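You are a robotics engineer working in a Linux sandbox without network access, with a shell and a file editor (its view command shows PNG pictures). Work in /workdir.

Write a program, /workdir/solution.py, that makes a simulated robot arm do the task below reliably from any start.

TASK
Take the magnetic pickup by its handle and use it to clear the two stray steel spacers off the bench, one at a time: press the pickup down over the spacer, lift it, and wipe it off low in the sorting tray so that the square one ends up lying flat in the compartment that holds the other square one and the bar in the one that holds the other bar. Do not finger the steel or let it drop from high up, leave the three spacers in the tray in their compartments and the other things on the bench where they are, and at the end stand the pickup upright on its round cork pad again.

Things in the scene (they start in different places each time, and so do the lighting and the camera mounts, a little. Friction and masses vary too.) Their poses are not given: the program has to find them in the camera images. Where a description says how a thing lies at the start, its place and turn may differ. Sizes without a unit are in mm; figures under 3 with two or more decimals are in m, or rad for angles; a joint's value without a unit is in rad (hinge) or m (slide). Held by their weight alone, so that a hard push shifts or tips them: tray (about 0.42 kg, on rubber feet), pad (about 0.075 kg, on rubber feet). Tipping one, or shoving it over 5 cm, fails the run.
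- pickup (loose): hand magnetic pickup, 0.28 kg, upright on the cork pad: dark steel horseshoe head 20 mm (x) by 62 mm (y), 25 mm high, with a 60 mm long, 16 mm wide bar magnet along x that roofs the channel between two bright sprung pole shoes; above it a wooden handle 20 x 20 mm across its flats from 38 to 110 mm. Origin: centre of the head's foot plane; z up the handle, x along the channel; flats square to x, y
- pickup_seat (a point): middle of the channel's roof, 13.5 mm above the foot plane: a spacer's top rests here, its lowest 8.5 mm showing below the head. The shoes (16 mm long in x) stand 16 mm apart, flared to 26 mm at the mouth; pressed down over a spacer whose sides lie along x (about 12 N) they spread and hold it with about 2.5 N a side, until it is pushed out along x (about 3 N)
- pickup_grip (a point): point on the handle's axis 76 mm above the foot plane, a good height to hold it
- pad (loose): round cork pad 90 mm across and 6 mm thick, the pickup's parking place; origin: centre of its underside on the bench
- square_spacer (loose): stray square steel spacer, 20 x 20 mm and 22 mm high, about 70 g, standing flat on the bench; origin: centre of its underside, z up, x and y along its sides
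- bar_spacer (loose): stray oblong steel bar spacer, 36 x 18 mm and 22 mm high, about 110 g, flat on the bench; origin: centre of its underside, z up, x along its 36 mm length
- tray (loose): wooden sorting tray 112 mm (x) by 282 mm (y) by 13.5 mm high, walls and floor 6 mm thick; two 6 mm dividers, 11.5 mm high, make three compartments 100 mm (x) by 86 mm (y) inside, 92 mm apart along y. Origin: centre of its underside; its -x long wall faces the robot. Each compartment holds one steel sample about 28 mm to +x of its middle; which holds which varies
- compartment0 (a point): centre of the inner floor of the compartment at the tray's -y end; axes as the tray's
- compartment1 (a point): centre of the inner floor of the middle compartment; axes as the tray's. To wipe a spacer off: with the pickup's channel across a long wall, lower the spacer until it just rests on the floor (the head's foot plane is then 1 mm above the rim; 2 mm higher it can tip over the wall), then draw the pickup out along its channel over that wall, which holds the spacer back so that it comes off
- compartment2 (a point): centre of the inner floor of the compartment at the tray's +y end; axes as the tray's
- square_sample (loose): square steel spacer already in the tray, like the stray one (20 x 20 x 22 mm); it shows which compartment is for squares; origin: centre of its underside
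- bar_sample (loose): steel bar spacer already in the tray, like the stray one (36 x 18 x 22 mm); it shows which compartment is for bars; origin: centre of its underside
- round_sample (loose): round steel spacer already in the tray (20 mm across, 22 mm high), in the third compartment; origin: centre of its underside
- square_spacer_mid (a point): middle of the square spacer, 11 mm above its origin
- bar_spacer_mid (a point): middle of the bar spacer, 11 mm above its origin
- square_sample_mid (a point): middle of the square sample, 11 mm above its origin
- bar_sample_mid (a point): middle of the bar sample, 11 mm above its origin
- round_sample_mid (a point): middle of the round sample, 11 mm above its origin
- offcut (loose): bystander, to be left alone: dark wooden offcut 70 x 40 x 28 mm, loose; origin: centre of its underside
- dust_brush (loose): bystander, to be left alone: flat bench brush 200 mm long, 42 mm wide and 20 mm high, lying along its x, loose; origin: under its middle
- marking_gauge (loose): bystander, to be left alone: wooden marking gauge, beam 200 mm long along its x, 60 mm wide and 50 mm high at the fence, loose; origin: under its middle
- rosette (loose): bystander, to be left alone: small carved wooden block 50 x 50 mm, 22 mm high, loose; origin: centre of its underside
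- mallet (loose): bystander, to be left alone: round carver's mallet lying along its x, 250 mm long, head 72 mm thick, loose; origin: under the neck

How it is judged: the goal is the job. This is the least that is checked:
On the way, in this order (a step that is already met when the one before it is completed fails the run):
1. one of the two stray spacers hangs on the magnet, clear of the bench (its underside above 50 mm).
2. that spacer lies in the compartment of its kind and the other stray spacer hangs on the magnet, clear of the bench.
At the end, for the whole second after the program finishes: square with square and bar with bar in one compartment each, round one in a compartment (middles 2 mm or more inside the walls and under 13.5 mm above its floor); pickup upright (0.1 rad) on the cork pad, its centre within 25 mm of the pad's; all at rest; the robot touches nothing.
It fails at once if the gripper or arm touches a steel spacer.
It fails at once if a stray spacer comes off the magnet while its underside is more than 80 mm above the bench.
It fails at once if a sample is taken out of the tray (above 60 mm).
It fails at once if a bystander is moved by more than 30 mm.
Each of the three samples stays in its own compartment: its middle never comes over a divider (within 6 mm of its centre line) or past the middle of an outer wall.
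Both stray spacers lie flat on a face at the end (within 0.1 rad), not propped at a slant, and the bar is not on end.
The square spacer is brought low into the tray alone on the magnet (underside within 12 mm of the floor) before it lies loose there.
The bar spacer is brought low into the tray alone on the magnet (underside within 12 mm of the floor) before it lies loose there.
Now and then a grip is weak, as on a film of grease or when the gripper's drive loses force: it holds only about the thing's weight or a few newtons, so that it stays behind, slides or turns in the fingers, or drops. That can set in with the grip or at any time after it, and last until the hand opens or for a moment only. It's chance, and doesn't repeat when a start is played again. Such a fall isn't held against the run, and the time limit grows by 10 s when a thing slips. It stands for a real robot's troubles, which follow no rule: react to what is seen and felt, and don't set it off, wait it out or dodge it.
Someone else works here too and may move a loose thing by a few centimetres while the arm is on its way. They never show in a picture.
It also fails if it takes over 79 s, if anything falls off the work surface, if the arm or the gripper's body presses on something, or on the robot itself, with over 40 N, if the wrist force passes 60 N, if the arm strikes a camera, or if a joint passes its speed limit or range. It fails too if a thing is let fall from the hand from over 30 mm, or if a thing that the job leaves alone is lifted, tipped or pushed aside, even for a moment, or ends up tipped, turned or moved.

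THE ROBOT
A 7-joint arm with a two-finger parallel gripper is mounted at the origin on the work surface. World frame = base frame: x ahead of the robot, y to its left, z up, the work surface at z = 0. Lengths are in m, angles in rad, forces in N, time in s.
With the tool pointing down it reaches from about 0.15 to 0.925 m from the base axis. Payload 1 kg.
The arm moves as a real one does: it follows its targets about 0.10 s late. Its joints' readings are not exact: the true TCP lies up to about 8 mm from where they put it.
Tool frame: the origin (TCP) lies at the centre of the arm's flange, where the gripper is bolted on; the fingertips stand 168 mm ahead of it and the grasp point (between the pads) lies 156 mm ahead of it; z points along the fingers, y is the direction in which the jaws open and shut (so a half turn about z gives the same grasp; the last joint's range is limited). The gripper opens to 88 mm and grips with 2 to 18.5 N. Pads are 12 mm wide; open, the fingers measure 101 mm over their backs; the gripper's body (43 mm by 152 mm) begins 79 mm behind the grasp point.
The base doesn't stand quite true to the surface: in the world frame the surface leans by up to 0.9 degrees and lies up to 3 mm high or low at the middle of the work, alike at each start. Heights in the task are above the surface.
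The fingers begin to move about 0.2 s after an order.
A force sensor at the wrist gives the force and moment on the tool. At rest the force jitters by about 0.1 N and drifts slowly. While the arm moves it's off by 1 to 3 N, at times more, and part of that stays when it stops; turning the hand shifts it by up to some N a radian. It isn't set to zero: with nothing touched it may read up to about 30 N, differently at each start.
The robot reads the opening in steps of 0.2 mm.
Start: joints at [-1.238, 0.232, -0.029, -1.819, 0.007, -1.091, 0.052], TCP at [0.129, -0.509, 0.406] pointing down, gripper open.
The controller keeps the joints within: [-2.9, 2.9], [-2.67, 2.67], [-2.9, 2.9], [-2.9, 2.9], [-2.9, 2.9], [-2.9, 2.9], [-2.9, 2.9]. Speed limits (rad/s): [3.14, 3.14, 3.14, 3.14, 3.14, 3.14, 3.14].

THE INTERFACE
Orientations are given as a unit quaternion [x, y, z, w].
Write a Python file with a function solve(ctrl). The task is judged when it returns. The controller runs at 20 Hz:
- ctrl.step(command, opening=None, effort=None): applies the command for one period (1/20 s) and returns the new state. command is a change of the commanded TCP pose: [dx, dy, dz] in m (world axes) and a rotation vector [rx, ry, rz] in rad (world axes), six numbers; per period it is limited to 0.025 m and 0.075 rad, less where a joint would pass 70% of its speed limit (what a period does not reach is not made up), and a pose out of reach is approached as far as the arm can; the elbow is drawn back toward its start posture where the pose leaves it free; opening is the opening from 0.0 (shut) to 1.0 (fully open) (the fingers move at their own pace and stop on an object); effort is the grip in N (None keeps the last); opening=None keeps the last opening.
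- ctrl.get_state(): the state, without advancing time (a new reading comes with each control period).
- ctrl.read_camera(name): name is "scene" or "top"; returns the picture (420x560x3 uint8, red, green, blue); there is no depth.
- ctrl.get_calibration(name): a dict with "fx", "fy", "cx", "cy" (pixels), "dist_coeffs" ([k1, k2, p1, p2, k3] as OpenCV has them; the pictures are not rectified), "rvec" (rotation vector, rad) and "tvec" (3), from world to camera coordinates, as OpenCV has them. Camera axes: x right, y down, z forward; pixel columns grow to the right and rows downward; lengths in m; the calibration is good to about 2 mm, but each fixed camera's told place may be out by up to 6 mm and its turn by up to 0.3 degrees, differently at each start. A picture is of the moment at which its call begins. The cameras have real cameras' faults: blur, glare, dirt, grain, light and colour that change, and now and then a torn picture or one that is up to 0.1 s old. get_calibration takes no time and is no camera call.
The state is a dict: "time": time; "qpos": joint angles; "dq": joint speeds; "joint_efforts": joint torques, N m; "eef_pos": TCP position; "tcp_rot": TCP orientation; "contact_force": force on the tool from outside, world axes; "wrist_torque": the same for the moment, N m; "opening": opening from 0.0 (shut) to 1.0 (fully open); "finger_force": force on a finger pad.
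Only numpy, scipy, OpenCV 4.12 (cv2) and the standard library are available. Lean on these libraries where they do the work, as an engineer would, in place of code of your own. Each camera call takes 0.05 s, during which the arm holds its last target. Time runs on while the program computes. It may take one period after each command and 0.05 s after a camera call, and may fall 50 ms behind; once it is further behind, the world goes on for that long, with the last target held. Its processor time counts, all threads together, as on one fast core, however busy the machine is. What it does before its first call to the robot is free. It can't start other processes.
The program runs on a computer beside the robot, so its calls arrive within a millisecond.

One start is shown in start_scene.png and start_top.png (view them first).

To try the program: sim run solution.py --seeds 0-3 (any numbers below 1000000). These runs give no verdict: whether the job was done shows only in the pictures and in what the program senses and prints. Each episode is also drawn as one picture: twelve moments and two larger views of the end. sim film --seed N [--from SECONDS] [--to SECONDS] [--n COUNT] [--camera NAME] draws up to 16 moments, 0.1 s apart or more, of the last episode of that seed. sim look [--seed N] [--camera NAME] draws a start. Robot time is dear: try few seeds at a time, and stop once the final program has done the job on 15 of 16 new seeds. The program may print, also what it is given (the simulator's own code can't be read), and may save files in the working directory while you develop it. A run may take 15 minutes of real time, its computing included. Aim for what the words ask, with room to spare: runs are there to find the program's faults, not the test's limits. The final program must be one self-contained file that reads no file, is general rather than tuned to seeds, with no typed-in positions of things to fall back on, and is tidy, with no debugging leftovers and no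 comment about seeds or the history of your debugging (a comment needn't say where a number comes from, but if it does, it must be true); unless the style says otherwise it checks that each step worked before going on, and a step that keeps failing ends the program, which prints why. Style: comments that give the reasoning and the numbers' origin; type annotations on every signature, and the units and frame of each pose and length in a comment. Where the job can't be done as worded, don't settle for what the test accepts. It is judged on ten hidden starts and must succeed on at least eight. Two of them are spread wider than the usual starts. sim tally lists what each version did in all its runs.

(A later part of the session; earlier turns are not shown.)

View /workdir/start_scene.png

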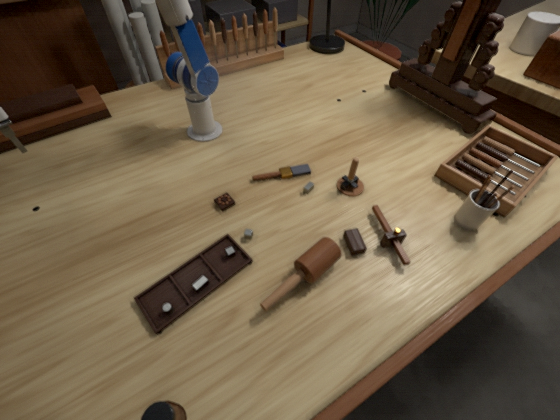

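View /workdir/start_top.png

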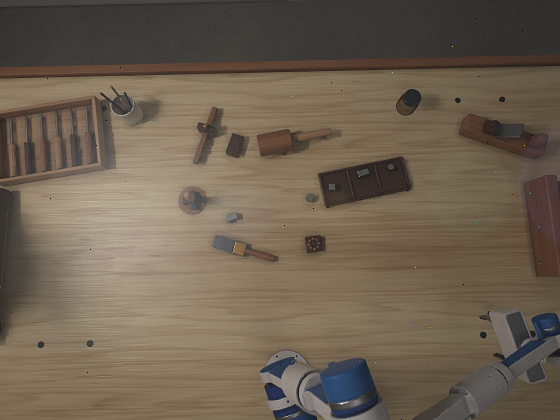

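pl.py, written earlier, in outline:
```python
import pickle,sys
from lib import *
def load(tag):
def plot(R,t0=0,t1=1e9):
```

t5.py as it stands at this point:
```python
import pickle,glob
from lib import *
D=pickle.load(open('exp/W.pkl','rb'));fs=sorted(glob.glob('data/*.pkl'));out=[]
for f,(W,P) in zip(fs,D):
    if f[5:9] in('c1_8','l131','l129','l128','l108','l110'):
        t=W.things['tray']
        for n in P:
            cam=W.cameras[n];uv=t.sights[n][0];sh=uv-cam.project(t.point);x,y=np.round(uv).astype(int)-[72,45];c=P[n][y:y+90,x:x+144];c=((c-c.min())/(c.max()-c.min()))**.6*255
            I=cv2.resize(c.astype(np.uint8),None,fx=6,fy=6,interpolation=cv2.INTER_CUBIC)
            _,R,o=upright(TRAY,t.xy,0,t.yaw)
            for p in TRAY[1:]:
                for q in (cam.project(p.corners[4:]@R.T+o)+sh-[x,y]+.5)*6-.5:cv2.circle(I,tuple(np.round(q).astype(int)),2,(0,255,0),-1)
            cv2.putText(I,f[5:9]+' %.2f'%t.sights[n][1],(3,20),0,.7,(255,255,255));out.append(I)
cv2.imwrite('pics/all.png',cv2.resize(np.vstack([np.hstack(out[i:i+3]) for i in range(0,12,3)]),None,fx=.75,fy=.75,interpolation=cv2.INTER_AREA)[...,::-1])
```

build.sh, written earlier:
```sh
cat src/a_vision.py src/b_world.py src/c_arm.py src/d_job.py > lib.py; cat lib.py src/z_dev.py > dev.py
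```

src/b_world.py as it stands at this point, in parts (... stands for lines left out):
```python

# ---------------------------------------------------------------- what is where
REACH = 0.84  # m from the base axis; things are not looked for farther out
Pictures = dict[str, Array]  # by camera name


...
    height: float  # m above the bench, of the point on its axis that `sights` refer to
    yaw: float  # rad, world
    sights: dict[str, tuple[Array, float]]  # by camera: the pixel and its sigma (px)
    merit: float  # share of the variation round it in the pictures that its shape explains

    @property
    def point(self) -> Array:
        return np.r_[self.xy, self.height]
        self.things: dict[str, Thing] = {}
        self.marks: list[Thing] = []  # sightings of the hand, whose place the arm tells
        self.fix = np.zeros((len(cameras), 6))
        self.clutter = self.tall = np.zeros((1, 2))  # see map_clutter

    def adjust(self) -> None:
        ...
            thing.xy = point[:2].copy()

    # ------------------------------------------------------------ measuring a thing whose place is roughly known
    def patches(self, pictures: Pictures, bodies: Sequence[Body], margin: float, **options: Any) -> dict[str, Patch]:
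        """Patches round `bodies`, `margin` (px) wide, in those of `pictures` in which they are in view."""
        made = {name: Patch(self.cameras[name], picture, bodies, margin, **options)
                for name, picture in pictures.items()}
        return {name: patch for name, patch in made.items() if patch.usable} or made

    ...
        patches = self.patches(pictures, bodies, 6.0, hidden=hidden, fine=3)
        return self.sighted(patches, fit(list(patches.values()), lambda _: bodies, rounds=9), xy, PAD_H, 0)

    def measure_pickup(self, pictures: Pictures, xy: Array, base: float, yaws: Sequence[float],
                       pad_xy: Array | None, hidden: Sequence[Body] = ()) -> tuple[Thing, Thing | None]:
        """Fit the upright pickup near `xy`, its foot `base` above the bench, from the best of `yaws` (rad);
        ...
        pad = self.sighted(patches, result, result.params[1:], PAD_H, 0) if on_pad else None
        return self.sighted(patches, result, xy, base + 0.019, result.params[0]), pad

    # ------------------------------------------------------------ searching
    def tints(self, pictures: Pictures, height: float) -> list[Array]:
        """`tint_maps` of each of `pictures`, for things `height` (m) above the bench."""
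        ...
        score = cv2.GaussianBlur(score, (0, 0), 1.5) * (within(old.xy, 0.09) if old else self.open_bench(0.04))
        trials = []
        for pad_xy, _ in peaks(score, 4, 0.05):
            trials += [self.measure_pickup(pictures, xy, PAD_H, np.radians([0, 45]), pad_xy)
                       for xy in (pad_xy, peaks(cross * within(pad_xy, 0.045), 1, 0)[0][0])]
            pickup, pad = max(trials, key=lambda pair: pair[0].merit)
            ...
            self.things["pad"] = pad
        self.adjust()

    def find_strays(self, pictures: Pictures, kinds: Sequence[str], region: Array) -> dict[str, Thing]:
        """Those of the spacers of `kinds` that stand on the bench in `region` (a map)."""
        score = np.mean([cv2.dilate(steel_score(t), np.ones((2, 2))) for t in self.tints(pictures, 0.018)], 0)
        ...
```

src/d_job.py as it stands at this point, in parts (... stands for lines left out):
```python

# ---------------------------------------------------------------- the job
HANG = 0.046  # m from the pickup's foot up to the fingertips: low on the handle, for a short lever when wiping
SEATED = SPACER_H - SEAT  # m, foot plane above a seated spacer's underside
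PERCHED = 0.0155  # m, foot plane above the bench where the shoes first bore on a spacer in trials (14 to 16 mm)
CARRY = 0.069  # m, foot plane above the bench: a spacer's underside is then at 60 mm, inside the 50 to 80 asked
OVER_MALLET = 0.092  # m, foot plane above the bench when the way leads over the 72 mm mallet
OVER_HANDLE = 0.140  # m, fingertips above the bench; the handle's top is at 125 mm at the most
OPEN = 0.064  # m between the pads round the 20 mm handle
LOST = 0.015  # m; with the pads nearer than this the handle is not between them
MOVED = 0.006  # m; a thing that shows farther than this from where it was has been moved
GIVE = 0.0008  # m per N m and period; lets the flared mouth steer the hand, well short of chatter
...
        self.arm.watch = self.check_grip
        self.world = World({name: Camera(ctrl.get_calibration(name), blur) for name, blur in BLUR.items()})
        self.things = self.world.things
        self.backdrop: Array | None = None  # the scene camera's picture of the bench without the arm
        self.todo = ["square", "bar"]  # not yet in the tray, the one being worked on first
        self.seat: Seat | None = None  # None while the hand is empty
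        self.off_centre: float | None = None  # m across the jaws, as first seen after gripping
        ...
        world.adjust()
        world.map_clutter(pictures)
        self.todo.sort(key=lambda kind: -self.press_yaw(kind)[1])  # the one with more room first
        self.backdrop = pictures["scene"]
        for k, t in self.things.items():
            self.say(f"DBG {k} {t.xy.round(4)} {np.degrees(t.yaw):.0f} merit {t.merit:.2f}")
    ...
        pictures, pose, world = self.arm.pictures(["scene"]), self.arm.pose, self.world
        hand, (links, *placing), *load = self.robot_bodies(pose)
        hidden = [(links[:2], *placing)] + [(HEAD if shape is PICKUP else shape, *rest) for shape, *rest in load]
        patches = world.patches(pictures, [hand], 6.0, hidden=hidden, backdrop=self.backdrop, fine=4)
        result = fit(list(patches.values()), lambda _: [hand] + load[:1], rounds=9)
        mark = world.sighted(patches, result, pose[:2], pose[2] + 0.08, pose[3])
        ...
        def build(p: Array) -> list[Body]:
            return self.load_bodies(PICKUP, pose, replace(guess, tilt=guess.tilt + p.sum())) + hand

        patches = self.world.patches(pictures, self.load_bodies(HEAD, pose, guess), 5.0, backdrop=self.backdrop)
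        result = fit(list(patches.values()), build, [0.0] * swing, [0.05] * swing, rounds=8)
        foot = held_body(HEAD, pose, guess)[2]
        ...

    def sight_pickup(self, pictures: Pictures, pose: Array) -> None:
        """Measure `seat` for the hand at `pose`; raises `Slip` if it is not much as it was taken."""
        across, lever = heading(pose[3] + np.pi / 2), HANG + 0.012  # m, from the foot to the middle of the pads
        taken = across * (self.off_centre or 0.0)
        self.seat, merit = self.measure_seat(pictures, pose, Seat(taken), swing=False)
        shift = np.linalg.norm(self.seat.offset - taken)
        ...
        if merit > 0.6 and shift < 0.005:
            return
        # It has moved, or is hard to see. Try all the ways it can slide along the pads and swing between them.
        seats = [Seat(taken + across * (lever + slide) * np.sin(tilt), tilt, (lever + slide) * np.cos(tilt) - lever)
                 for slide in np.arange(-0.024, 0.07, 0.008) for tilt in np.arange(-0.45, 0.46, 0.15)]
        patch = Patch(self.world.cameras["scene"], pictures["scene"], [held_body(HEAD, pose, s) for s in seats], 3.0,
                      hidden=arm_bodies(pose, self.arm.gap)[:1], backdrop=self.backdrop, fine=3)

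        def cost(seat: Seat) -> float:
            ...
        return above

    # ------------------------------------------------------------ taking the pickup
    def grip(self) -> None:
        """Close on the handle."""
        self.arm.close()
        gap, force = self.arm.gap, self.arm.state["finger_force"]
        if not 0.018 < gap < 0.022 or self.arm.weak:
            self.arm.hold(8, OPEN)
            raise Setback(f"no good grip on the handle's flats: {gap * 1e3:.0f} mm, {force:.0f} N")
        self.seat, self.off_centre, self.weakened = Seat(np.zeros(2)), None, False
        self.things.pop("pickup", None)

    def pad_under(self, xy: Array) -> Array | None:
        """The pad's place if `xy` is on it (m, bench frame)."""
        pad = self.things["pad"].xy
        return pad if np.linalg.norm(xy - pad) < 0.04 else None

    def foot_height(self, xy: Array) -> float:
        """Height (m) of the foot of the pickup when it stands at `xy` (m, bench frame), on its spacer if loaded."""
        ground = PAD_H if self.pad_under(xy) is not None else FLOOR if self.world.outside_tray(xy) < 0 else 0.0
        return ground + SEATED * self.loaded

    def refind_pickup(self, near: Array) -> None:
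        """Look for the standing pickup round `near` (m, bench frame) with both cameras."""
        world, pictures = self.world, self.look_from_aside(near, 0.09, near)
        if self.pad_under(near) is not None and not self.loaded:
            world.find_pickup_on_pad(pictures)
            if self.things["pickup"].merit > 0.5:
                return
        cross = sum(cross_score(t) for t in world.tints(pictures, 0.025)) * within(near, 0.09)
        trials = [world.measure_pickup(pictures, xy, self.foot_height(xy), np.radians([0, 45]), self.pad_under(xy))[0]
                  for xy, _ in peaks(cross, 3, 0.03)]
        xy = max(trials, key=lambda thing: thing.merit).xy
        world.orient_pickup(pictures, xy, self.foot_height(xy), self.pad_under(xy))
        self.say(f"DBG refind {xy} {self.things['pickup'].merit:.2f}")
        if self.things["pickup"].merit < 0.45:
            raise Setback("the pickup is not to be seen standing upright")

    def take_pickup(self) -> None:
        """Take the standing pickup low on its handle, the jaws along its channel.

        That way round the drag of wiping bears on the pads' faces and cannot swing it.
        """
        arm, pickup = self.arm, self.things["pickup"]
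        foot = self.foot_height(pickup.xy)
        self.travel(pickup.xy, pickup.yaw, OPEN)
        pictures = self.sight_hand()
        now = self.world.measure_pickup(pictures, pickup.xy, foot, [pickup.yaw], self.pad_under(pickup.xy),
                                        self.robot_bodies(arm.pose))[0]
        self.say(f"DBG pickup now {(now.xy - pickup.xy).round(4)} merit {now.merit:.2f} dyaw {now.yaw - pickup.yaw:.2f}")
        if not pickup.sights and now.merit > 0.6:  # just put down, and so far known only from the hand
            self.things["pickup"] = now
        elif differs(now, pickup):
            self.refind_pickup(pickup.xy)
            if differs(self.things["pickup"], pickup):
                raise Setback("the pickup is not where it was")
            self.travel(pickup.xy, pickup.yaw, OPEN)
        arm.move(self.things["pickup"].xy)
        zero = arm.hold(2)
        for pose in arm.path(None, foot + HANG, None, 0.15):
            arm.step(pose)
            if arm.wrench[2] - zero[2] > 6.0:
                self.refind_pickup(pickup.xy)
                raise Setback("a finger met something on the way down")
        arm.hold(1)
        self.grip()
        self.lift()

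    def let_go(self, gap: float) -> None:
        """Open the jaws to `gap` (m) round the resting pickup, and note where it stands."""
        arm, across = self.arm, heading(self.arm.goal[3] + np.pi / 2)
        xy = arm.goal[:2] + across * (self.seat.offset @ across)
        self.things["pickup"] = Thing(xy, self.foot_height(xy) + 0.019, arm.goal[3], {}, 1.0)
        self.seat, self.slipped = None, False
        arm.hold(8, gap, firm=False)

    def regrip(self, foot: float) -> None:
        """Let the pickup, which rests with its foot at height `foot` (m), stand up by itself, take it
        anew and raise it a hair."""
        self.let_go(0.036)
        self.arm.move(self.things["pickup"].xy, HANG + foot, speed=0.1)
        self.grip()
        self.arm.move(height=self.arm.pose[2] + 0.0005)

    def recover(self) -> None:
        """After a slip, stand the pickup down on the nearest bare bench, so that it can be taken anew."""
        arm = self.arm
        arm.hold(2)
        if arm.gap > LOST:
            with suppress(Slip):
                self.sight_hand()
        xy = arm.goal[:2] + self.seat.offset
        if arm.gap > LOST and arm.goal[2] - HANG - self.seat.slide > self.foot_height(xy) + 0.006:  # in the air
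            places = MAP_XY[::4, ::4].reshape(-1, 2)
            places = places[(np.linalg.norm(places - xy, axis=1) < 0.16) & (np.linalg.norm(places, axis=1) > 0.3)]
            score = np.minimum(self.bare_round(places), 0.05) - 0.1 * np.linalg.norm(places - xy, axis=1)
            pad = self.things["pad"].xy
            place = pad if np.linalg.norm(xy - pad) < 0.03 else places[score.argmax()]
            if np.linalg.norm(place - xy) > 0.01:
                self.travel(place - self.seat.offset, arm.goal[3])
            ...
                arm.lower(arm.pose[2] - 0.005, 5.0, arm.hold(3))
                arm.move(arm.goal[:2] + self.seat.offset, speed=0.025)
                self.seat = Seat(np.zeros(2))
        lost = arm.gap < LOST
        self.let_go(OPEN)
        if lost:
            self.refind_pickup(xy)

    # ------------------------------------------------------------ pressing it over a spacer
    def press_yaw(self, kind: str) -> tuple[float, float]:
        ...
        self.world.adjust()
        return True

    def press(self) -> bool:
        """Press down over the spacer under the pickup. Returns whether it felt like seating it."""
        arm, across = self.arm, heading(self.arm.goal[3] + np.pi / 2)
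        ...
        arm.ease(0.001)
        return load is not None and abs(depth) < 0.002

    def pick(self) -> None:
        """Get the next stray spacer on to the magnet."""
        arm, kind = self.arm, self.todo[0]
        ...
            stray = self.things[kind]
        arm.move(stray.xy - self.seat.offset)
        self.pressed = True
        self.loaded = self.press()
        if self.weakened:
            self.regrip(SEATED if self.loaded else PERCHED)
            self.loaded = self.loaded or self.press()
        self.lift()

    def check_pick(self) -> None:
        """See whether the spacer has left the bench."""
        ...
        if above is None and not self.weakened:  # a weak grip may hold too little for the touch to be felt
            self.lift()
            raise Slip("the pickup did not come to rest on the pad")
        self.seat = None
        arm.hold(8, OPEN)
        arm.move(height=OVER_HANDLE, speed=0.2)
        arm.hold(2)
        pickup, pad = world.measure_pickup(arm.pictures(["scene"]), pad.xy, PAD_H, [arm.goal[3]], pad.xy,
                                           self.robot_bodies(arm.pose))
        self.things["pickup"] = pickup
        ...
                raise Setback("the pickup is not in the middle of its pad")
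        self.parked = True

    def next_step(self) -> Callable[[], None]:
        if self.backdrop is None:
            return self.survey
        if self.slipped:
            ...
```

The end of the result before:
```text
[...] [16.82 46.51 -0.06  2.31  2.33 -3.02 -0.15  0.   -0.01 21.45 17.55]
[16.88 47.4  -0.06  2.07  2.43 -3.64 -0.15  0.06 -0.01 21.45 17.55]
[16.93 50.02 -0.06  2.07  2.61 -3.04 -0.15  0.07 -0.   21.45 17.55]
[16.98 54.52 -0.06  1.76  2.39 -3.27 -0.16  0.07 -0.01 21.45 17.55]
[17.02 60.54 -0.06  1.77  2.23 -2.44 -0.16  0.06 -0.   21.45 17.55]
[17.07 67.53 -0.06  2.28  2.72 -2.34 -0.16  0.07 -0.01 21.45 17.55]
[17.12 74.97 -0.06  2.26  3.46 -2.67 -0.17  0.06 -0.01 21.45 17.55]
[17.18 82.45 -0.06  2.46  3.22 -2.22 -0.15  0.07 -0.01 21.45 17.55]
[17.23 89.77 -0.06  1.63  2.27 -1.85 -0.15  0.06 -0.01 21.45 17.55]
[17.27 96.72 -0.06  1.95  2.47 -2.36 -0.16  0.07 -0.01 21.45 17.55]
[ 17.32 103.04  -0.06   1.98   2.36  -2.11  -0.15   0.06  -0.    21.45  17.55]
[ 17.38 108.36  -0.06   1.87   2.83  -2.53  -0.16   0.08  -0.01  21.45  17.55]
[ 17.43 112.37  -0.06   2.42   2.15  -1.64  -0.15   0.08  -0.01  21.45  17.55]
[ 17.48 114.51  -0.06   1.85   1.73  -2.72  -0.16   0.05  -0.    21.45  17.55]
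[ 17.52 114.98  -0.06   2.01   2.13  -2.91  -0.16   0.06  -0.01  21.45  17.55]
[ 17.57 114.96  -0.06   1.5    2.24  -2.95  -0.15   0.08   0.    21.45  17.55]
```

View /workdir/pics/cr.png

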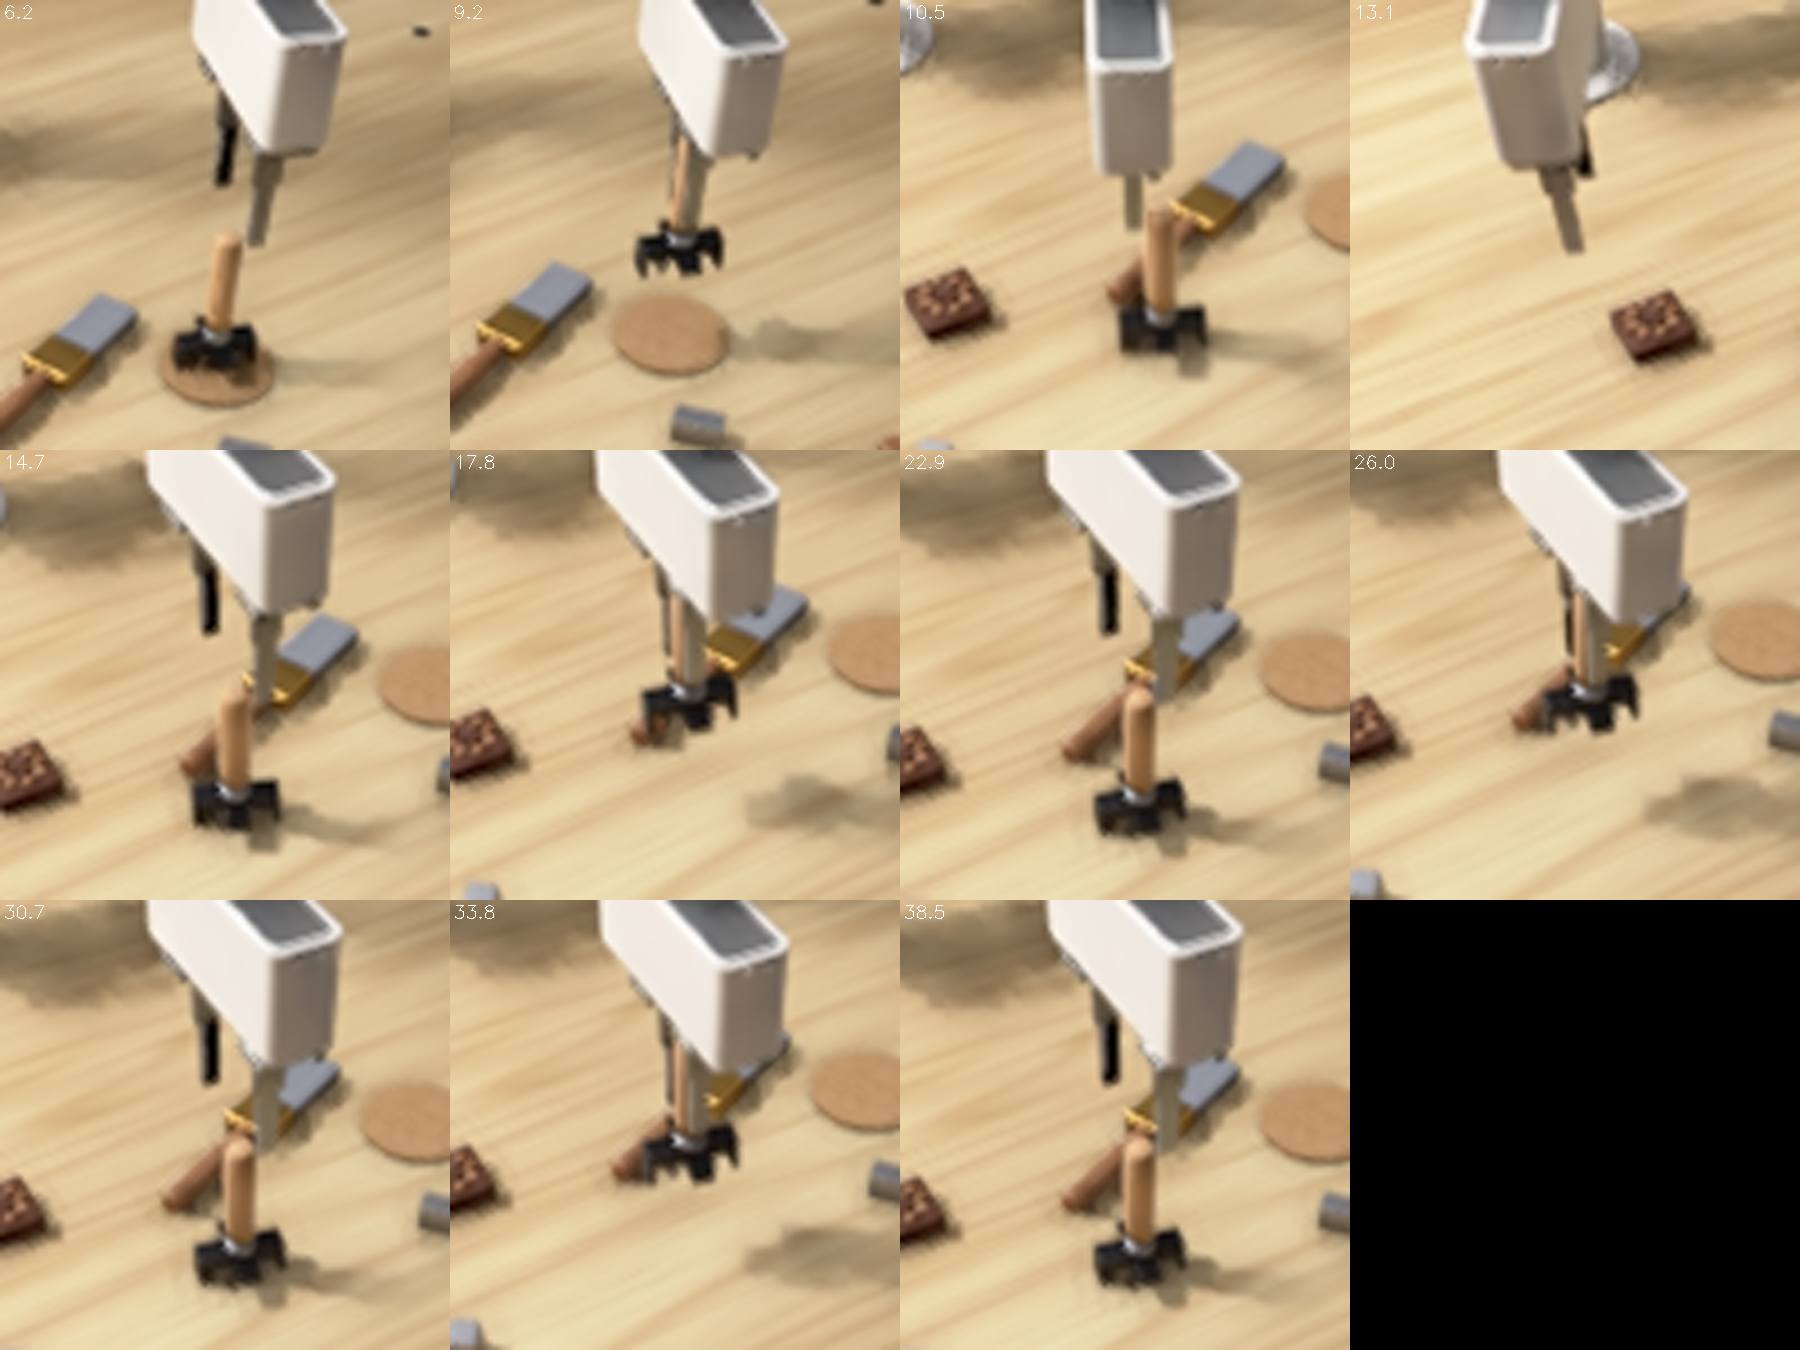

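```bash
cd /workdir; python3 - <<'E'
def rep(a,b):
    global s
    assert s.count(a)==1,a
    s=s.replace(a,b)
p='/workdir/src/b_world.py';s=open(p).read()
rep('''Pictures = dict''','''HEAD_MID = 0.019  # m above the pickup's foot: the middle of what the cameras see of its head
Pictures = dict''')
rep('''    merit: float  # share of the variation round it in the pictures that its shape explains
''','''    merit: float  # share of the variation round it in the pictures that its shape explains
    lean: tuple[float, float] = (0.0, 0.0)  # rad: how far its axis leans towards the world's x and y
''')
rep('''        self.clutter = self.tall =''','''        self.backdrops: Pictures = {}  # the bench as it was first seen, without the arm
        self.clutter = self.tall =''')
rep('''    def patches(self, pictures: Pictures, bodies: Sequence[Body], margin: float, **options: Any) -> dict[str, Patch]:
        """Patches round `bodies`, `margin` (px) wide, in those of `pictures` in which they are in view."""
        made = {name: Patch(self.cameras[name], picture, bodies, margin, **options)
                for name, picture in pictures.items()}''','''    def patches(self, pictures: Pictures, bodies: Sequence[Body], margin: float, new: bool = False,
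                **options: Any) -> dict[str, Patch]:
        """Patches round `bodies`, `margin` (px) wide, in those of `pictures` in which they are in view.

        If the bodies are `new` to their place, the backdrops tell what lies behind them.
        """
        made = {name: Patch(self.cameras[name], picture, bodies, margin,
                            backdrop=self.backdrops[name] if new else None, **options)
                for name, picture in pictures.items()}''')
a=s.index('    def measure_pickup(');b=s.index('    # ------------------------------------------------------------ searching')
s=s[:a]+'''    def measure_parked(self, pictures: Pictures, xy: Array, yaws: Sequence[float], pad_xy: Array,
                       hidden: Sequence[Body] = ()) -> tuple[Thing, Thing]:
        """Fit the pickup near `xy`, from the best of `yaws` (rad), and the pad under it near `pad_xy`
        (m, bench frame)."""
        def build(p: Array) -> list[Body]:
            return [upright(PICKUP, xy, PAD_H, p[0]), upright(PAD, p[1:], 0, 0)]

        starts = [np.r_[yaw, pad_xy] for yaw in yaws]
        room = upright([Prism(disc(0.064), 0, 0.025, "head")], xy, PAD_H, 0)
        patches = self.patches(pictures, build(starts[0]) + [room], 4.0, hidden=hidden, fine=4)
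        result = best_fit(list(patches.values()), build, starts, [0.06, 0.0015, 0.0015])
        return (self.sighted(patches, result, xy, PAD_H + HEAD_MID, result.params[0]),
                self.sighted(patches, result, result.params[1:], PAD_H, 0))

    def measure_unparked(self, pictures: Pictures, guess: Thing, hidden: Sequence[Body] = ()) -> Thing:
        """Fit the pickup, standing off its pad, near `guess`. With both cameras its height and lean are fitted too."""
        both = len(pictures) > 1

        def build(p: Array) -> list[Body]:
            lean = p[1:] if both else guess.lean
            rot = (Rotation.from_rotvec([-lean[1], lean[0], 0]) * Rotation.from_euler("z", p[0])).as_matrix()
            return [(PICKUP, rot, guess.point - HEAD_MID * rot[:, 2])]

        starts = [[guess.yaw + turn, *guess.lean] for turn in (0, -0.3, 0.3)] if both else [[guess.yaw]]
        patches = self.patches(pictures, build(starts[0]), 6.0, new=True, hidden=hidden, fine=4)
        result = best_fit(list(patches.values()), build, starts, [0.06, 0.02, 0.02][:len(starts[0])])
        found = self.sighted(patches, result, guess.xy, guess.height, result.params[0])
        if len(patches) < 2:
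            return replace(found, lean=guess.lean)
        point = least_squares(lambda x: np.ravel([self.cameras[name].project(x) - pixel for name, (pixel, _)
                                                  in found.sights.items()]), found.point, x_scale=1e-3).x
        return replace(found, xy=point[:2], height=point[2], lean=tuple(result.params[1:]))

'''+s[b:]
a=s.index('            trials += [self.measure_pickup(');b=s.index('    def find_strays(')
s=s[:a]+'''            trials += [self.measure_parked(pictures, xy, np.radians([0, 45]), pad_xy)
                       for xy in (pad_xy, peaks(cross * within(pad_xy, 0.045), 1, 0)[0][0])]
            pickup, pad = max(trials, key=lambda pair: pair[0].merit)
            if pickup.merit > 0.6:  # no bystander fitted as well as that in trial pictures
                break
        pickup, pad = self.measure_parked(pictures, pickup.xy, np.radians([0, 30, 60]), pad.xy)
        # The arms of the cross differ only by 4 mm of width and the gap under the magnet.
        pairs = [self.measure_parked(pictures, pickup.xy, [pickup.yaw + turn], pad.xy) for turn in (0, np.pi / 2)]
        self.things["pickup"], self.things["pad"] = max(pairs, key=lambda pair: pair[0].merit)
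        self.dbg_pair = abs(pairs[0][0].merit - pairs[1][0].merit)
        self.adjust()

    def find_unparked(self, pictures: Pictures, near: Array, yaw: float) -> Thing:
        """The pickup within 8 cm of `near` (m, bench frame), turned roughly by `yaw` (rad), standing on
        the bench or on anything low. Its head is heavy: in trial drops it always came to stand."""
        region, body = within(near, 0.08), [upright(PICKUP, near, 0.01, yaw)]
        feet = np.arange(0, 0.041, 0.005)
        score = np.zeros((len(feet), *region.shape))
        for name, patch in self.patches(pictures, body, 4.0).items():
            # Slide its outline over a picture of what has changed, less slow changes such as soft shadows.
            ratio = np.log((pictures[name] + 8) / (self.backdrops[name] + 8))
            change = np.minimum(np.linalg.norm((ratio - cv2.blur(ratio, (41, 41))) * [1, 1, 1.5], axis=2), 0.8)
            away = patch.distance_from(body)
            inner, rim = away == 0, (away > 1) & (away <= 4)
            kernel = inner / inner.sum() - rim / rim.sum()
            match = cv2.matchTemplate(change.astype(np.float32), kernel.astype(np.float32), cv2.TM_CCORR)
            origin = patch.corner - patch.camera.project(np.r_[near, 0.01])
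            for layer, foot in zip(score, feet):
                uv = patch.camera.project(np.c_[MAP_XY[region], np.full(region.sum(), foot)]) + origin
                layer[region] += cv2.remap(match, uv[None].astype(np.float32), None, cv2.INTER_LINEAR)[0]
        trials = []
        for xy, _ in peaks(score.max(0), 2, 0.03):
            foot = feet[score[:, within(xy, CELL / 2)].argmax()]
            trials.append(self.measure_unparked(pictures, Thing(xy, foot + HEAD_MID, yaw, {}, 0.0)))
        return max(trials, key=lambda thing: thing.merit)

'''+s[b:]
open(p,'w').write(s)

p='/workdir/src/d_job.py';s=open(p).read()
rep('''        self.backdrop: Array | None = None  # the scene camera's picture of the bench without the arm
''','')
rep('self.backdrop = pictures["scene"]','world.backdrops = pictures')
rep('hidden=hidden, backdrop=self.backdrop, fine=4','new=True, hidden=hidden, fine=4')
rep('5.0, backdrop=self.backdrop)','5.0, new=True)')
rep('''        patch = Patch(self.world.cameras["scene"], pictures["scene"], [held_body(HEAD, pose, s) for s in seats], 3.0,
                      hidden=arm_bodies(pose, self.arm.gap)[:1], backdrop=self.backdrop, fine=3)''','''        patch = self.world.patches(pictures, [held_body(HEAD, pose, seat) for seat in seats], 3.0, new=True,
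                                   hidden=arm_bodies(pose, self.arm.gap)[:1], fine=3)["scene"]''')
rep('if self.backdrop is None:','if not self.world.backdrops:')
a=s.index('    def grip(self)');b=s.index('    def recover(self)')
s=s[:a]+'''    def grip(self) -> None:
        """Close on the flats of the handle that stands between the pads."""
        arm, yaw = self.arm, self.arm.goal[3]
        for turn in (0.2, -0.2, 0.0):
            arm.close()
            gap, force, weak = arm.gap, arm.state["finger_force"], arm.weak
            if gap < 0.0206:
                break
            # The pads square the handle up only by a few degrees; beyond that they lock on its corners.
            arm.hold(5, AJAR)
            arm.move(yaw=yaw + turn)
        if not 0.018 < gap < 0.0206 or weak:
            arm.hold(8, OPEN)
            raise Setback(f"no good grip on the handle's flats: {gap * 1e3:.0f} mm, {force:.0f} N")
        self.seat, self.off_centre, self.weakened = Seat(np.zeros(2)), None, False
        del self.things["pickup"]

    def on_pad(self, xy: Array) -> bool:
        """Whether the pickup's foot at `xy` (m, bench frame) is on the pad."""
        return bool(np.linalg.norm(xy - self.things["pad"].xy) < 0.03)

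    def foot_height(self, xy: Array) -> float:
        """Height (m) of the foot of the pickup when it stands at `xy` (m, bench frame), on its spacer if loaded."""
        ground = PAD_H if self.on_pad(xy) else FLOOR if self.world.outside_tray(xy) < 0 else 0.0
        return ground + SEATED * self.loaded

    def refind_pickup(self) -> None:
        """Look for the standing pickup with both cameras, round where it was last known to be."""
        world, old = self.world, self.things["pickup"]
        pictures = self.look_from_aside(old.xy, 0.09, old.xy)
        if self.on_pad(old.xy):
            world.find_pickup_on_pad(pictures)
            if self.things["pickup"].merit > 0.55:
                return
        found = world.find_unparked(pictures, old.xy, old.yaw)
        self.say(f"DBG refind {found}")
        if found.merit < 0.3:
            self.things["pickup"] = old
            raise Setback("the pickup is not to be seen standing")
        level = self.foot_height(found.xy) + HEAD_MID
        if abs(found.height - level) < 0.004:  # it stands flat, and so its height is better known than seen
            found = replace(found, height=level)
        self.things["pickup"] = found
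        world.adjust()

    def take_pickup(self) -> None:
        """Take the standing pickup low on its handle, the jaws along its channel.

        That way round the drag of wiping bears on the pads' faces and cannot swing it.
        """
        arm, world, pickup = self.arm, self.world, self.things["pickup"]
        self.travel(pickup.xy, pickup.yaw, OPEN)
        pictures, robot = self.sight_hand(), self.robot_bodies(arm.pose)
        if self.on_pad(pickup.xy):
            now = world.measure_parked(pictures, pickup.xy, [pickup.yaw], self.things["pad"].xy, robot)[0]
        else:
            now = world.measure_unparked(pictures, pickup, robot)
        self.say(f"DBG pickup now {(now.xy - pickup.xy).round(4)} merit {now.merit:.2f} dyaw {now.yaw - pickup.yaw:.2f}")
        if differs(now, pickup):
            self.refind_pickup()
            if np.linalg.norm(self.things["pickup"].xy - pickup.xy) > MOVED:
                raise Setback("the pickup is not where it was")
            pickup = self.things["pickup"]
            self.travel(pickup.xy, pickup.yaw, OPEN)
        arm.move(pickup.xy + np.array(pickup.lean) * (LEVER - HEAD_MID))
        zero = arm.hold(2)
        for pose in arm.path(None, pickup.height - HEAD_MID + HANG, None, 0.15):
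            arm.step(pose)
            if arm.wrench[2] - zero[2] > 6.0:
                self.refind_pickup()
                raise Setback("a finger met something on the way down")
        arm.hold(1)
        self.grip()
        self.lift()
        if abs(pickup.lean @ heading(pickup.yaw + np.pi / 2)) > 0.1:  # the pads right only a lean along their travel
            raise Slip("the pickup was leaning and is held askew")

    def let_go(self, gap: float) -> None:
        """Open the jaws to `gap` (m) round the resting pickup, and note where it stands."""
        arm, across = self.arm, heading(self.arm.goal[3] + np.pi / 2)
        xy = arm.goal[:2] + across * (self.seat.offset @ across)
        self.things["pickup"] = Thing(xy, self.foot_height(xy) + HEAD_MID, arm.goal[3], {}, 1.0)
        self.seat, self.slipped = None, False
        arm.hold(8, gap, firm=False)

    def regrip(self, foot: float) -> None:
        """Let the pickup, which rests with its foot at height `foot` (m), stand up by itself, take it
        anew and raise it a hair."""
        self.let_go(AJAR)
        self.things["pickup"].height = foot + HEAD_MID
        self.arm.move(self.things["pickup"].xy, HANG + foot, speed=0.1)
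        self.grip()
        self.arm.move(height=self.arm.pose[2] + 0.0005)

'''+s[b:]
rep('''        lost = arm.gap < LOST
        self.let_go(OPEN)
        if lost:
            self.refind_pickup(xy)
''','''        lost = arm.gap < LOST
        self.let_go(OPEN)
        if lost:
            self.refind_pickup()
''')
rep('''place = pad if np.linalg.norm(xy - pad) < 0.03 else''','''place = pad if self.on_pad(xy) and not self.loaded else''')
rep('''        across, lever = heading(pose[3] + np.pi / 2), HANG + 0.012  # m, from the foot to the middle of the pads
''','''        across = heading(pose[3] + np.pi / 2)
''')
rep('(lever + slide) * np.sin(tilt), tilt, (lever + slide) * np.cos(tilt) - lever)','(LEVER + slide) * np.sin(tilt), tilt, (LEVER + slide) * np.cos(tilt) - LEVER)')
rep('SEATED = SPACER_H','LEVER = HANG + 0.012  # m from the foot up to the grasp point, about which the pickup can swing\nSEATED = SPACER_H')
rep('LOST = 0.015','AJAR = 0.036  # m between the pads: the handle is free, but cannot fall over\nLOST = 0.015')
a=s.index('    def press(self)');b=s.index('    def pick(self)')
s=s[:a]+'''    def press(self) -> float | None:
        """Press down over the spacer under the pickup.

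        Returns how much higher (m) than for a seated spacer the hand was stopped: minus infinity if it
        was resisted but not stopped, and None if the mouth did not find the spacer.
        """
        arm, across = self.arm, heading(self.arm.goal[3] + np.pi / 2)
        top, seated = HANG + SPACER_H, HANG + SEATED
        arm.move(height=top + 0.003, speed=0.12)
        for _ in range(3):
            # Into the flared mouth with little force: 8 N on one shoe alone swings the handle in the pads.
            zero = arm.hold(5)
            load = arm.lower(top - 0.004, 3.0, zero, give=GIVE)
            if self.weakened:
                return -np.inf
            if load is None or arm.pose[2] < top - 0.0025:
                break
            # A shoe stands on the spacer's top; the moment about the foot tells which.
            moment = load[3:] + np.cross((TIP + HANG) * NORMAL, load[:3])
            side = np.sign(moment[:2] @ heading(arm.goal[3]))
            self.say(f"DBG on top {arm.pose[2] - top:.4f} {moment[:2] @ rot2(arm.goal[3]) / load[2]}")
            arm.ease(0.002)
            arm.move(arm.goal[:2] + 0.004 * side * across)
        else:
            return None
        # The shoes snap over at about 12 N; after that a lighter push is enough to seat it.
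        load = arm.lower(seated + 0.003, 19.0, zero, 0.012, GIVE)
        if load is None:
            load = arm.lower(seated - 0.003, 9.0, zero, give=GIVE)
        height = arm.pose[2] - seated if load is not None else -np.inf if (arm.wrench - zero)[2] > 2.0 else None
        self.say(f"DBG press {height} {(arm.wrench - zero).round(1)}")
        arm.ease(0.001)
        return height

'''+s[b:]
rep('''        self.loaded = self.press()
        if self.weakened:
            self.regrip(SEATED if self.loaded else PERCHED)
            self.loaded = self.loaded or self.press()
        self.lift()
''','''        height = self.press()
        if height is not None and height < -0.002:  # the handle has slid up between the pads
            self.say("the grip gave way under the press")
            self.regrip(PERCHED)
            height = self.press()
        self.loaded = height is not None and height > -0.002
        # Stopped high, it was seated already, or hangs too low. A grip from the right height settles both.
        if self.loaded and (height > 0.002 or self.weakened):
            self.regrip(SEATED)
        self.lift()
''')
a=s.index('        pickup, pad = world.measure_pickup(');b=s.index('    def next_step')
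s=s[:a]+'''        pickup, pad = world.measure_parked(arm.pictures(["scene"]), pad.xy, [arm.goal[3]], pad.xy,
                                           self.robot_bodies(arm.pose))
        self.say(f"DBG parked {(pickup.xy - pad.xy).round(4)} merit {pickup.merit:.2f}")
        if pickup.merit < 0.45 or np.linalg.norm(pickup.xy - pad.xy) > 0.015:
            self.refind_pickup()
            if np.linalg.norm(self.things["pickup"].xy - self.things["pad"].xy) > 0.015:
                raise Setback("the pickup is not in the middle of its pad")
        self.parked = True

'''+s[b:]
rep('''        self.seat = None
        arm.hold(8, OPEN)
        arm.move(height=OVER_HANDLE''','''        self.let_go(OPEN)
        arm.move(height=OVER_HANDLE''')
open(p,'w').write(s)
E
sh build.sh; cat > t5.py <<'E'
from pl import *
import time
for tag,t,near in (('28712',42.5,None),('28712',49,None),('30643',13.1,None),('30692',67,None),('30692',24.4,None)):
    d,R=load(tag); W=World({n:Camera(d['cal'][n],BLUR[n]) for n in BLUR}); P0={k:v.astype(np.float32) for k,v in d['pics'][0][1].items()}
    W.find_tray(P0);W.find_pickup_on_pad(P0);W.backdrops=P0
    s,P=min([p for p in d['pics'] if len(p[1])==2],key=lambda p:abs(p[0]['time']-t));P={k:v.astype(np.float32) for k,v in P.items()}
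    r=R[np.flatnonzero((R[:,0]<t)&(R[:,11]<22))[-1]]
    t0=time.time();T=W.find_unparked(P,r[1:3],r[4]);print(tag,'near',r[1:5].round(3),'->',T.xy.round(4),'foot %.4f yaw %.2f merit %.2f'%(T.height-HEAD_MID,T.yaw,T.merit),np.round(T.lean,2),'%.2fs'%(time.time()-t0))
    N=W.measure_unparked({'scene':P['scene']},T);print('    scene only',(N.xy-T.xy).round(4),'%.2f %.2f'%(N.yaw-T.yaw,N.merit))
E
python3 t5.py
```

```text
28712 near [ 0.533 -0.189  0.115 -0.395] -> [ 0.5413 -0.173 ] foot 0.0205 yaw -0.29 merit 0.35 [-0.02  0.05] 0.64s
    scene only [-0.001   0.0015] -0.25 0.30
28712 near [ 0.533 -0.189  0.115 -0.395] -> [ 0.5414 -0.1735] foot 0.0200 yaw -0.30 merit 0.35 [-0.01  0.04] 0.57s
    scene only [-0.0016 -0.0003] -0.18 0.29
30643 near [ 0.448  0.036  0.115 -0.484] -> [0.4611 0.0498] foot 0.0002 yaw -0.44 merit 0.69 [-0.  0.] 0.39s
    scene only [ 0.0006 -0.0002] 0.01 0.73
30692 near [ 0.51   0.151  0.115 -3.054] -> [0.5111 0.136 ] foot 0.0020 yaw -3.06 merit 0.63 [-0.02  0.01] 0.40s
    scene only [ 0.0002 -0.0008] 0.03 0.70
30692 near [ 0.511  0.109  0.064 -1.369] -> [0.5125 0.111 ] foot 0.0094 yaw -1.41 merit 0.55 [-0.03  0.03] 0.54s
    scene only [0.0001 0.0003] 0.01 0.69
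```

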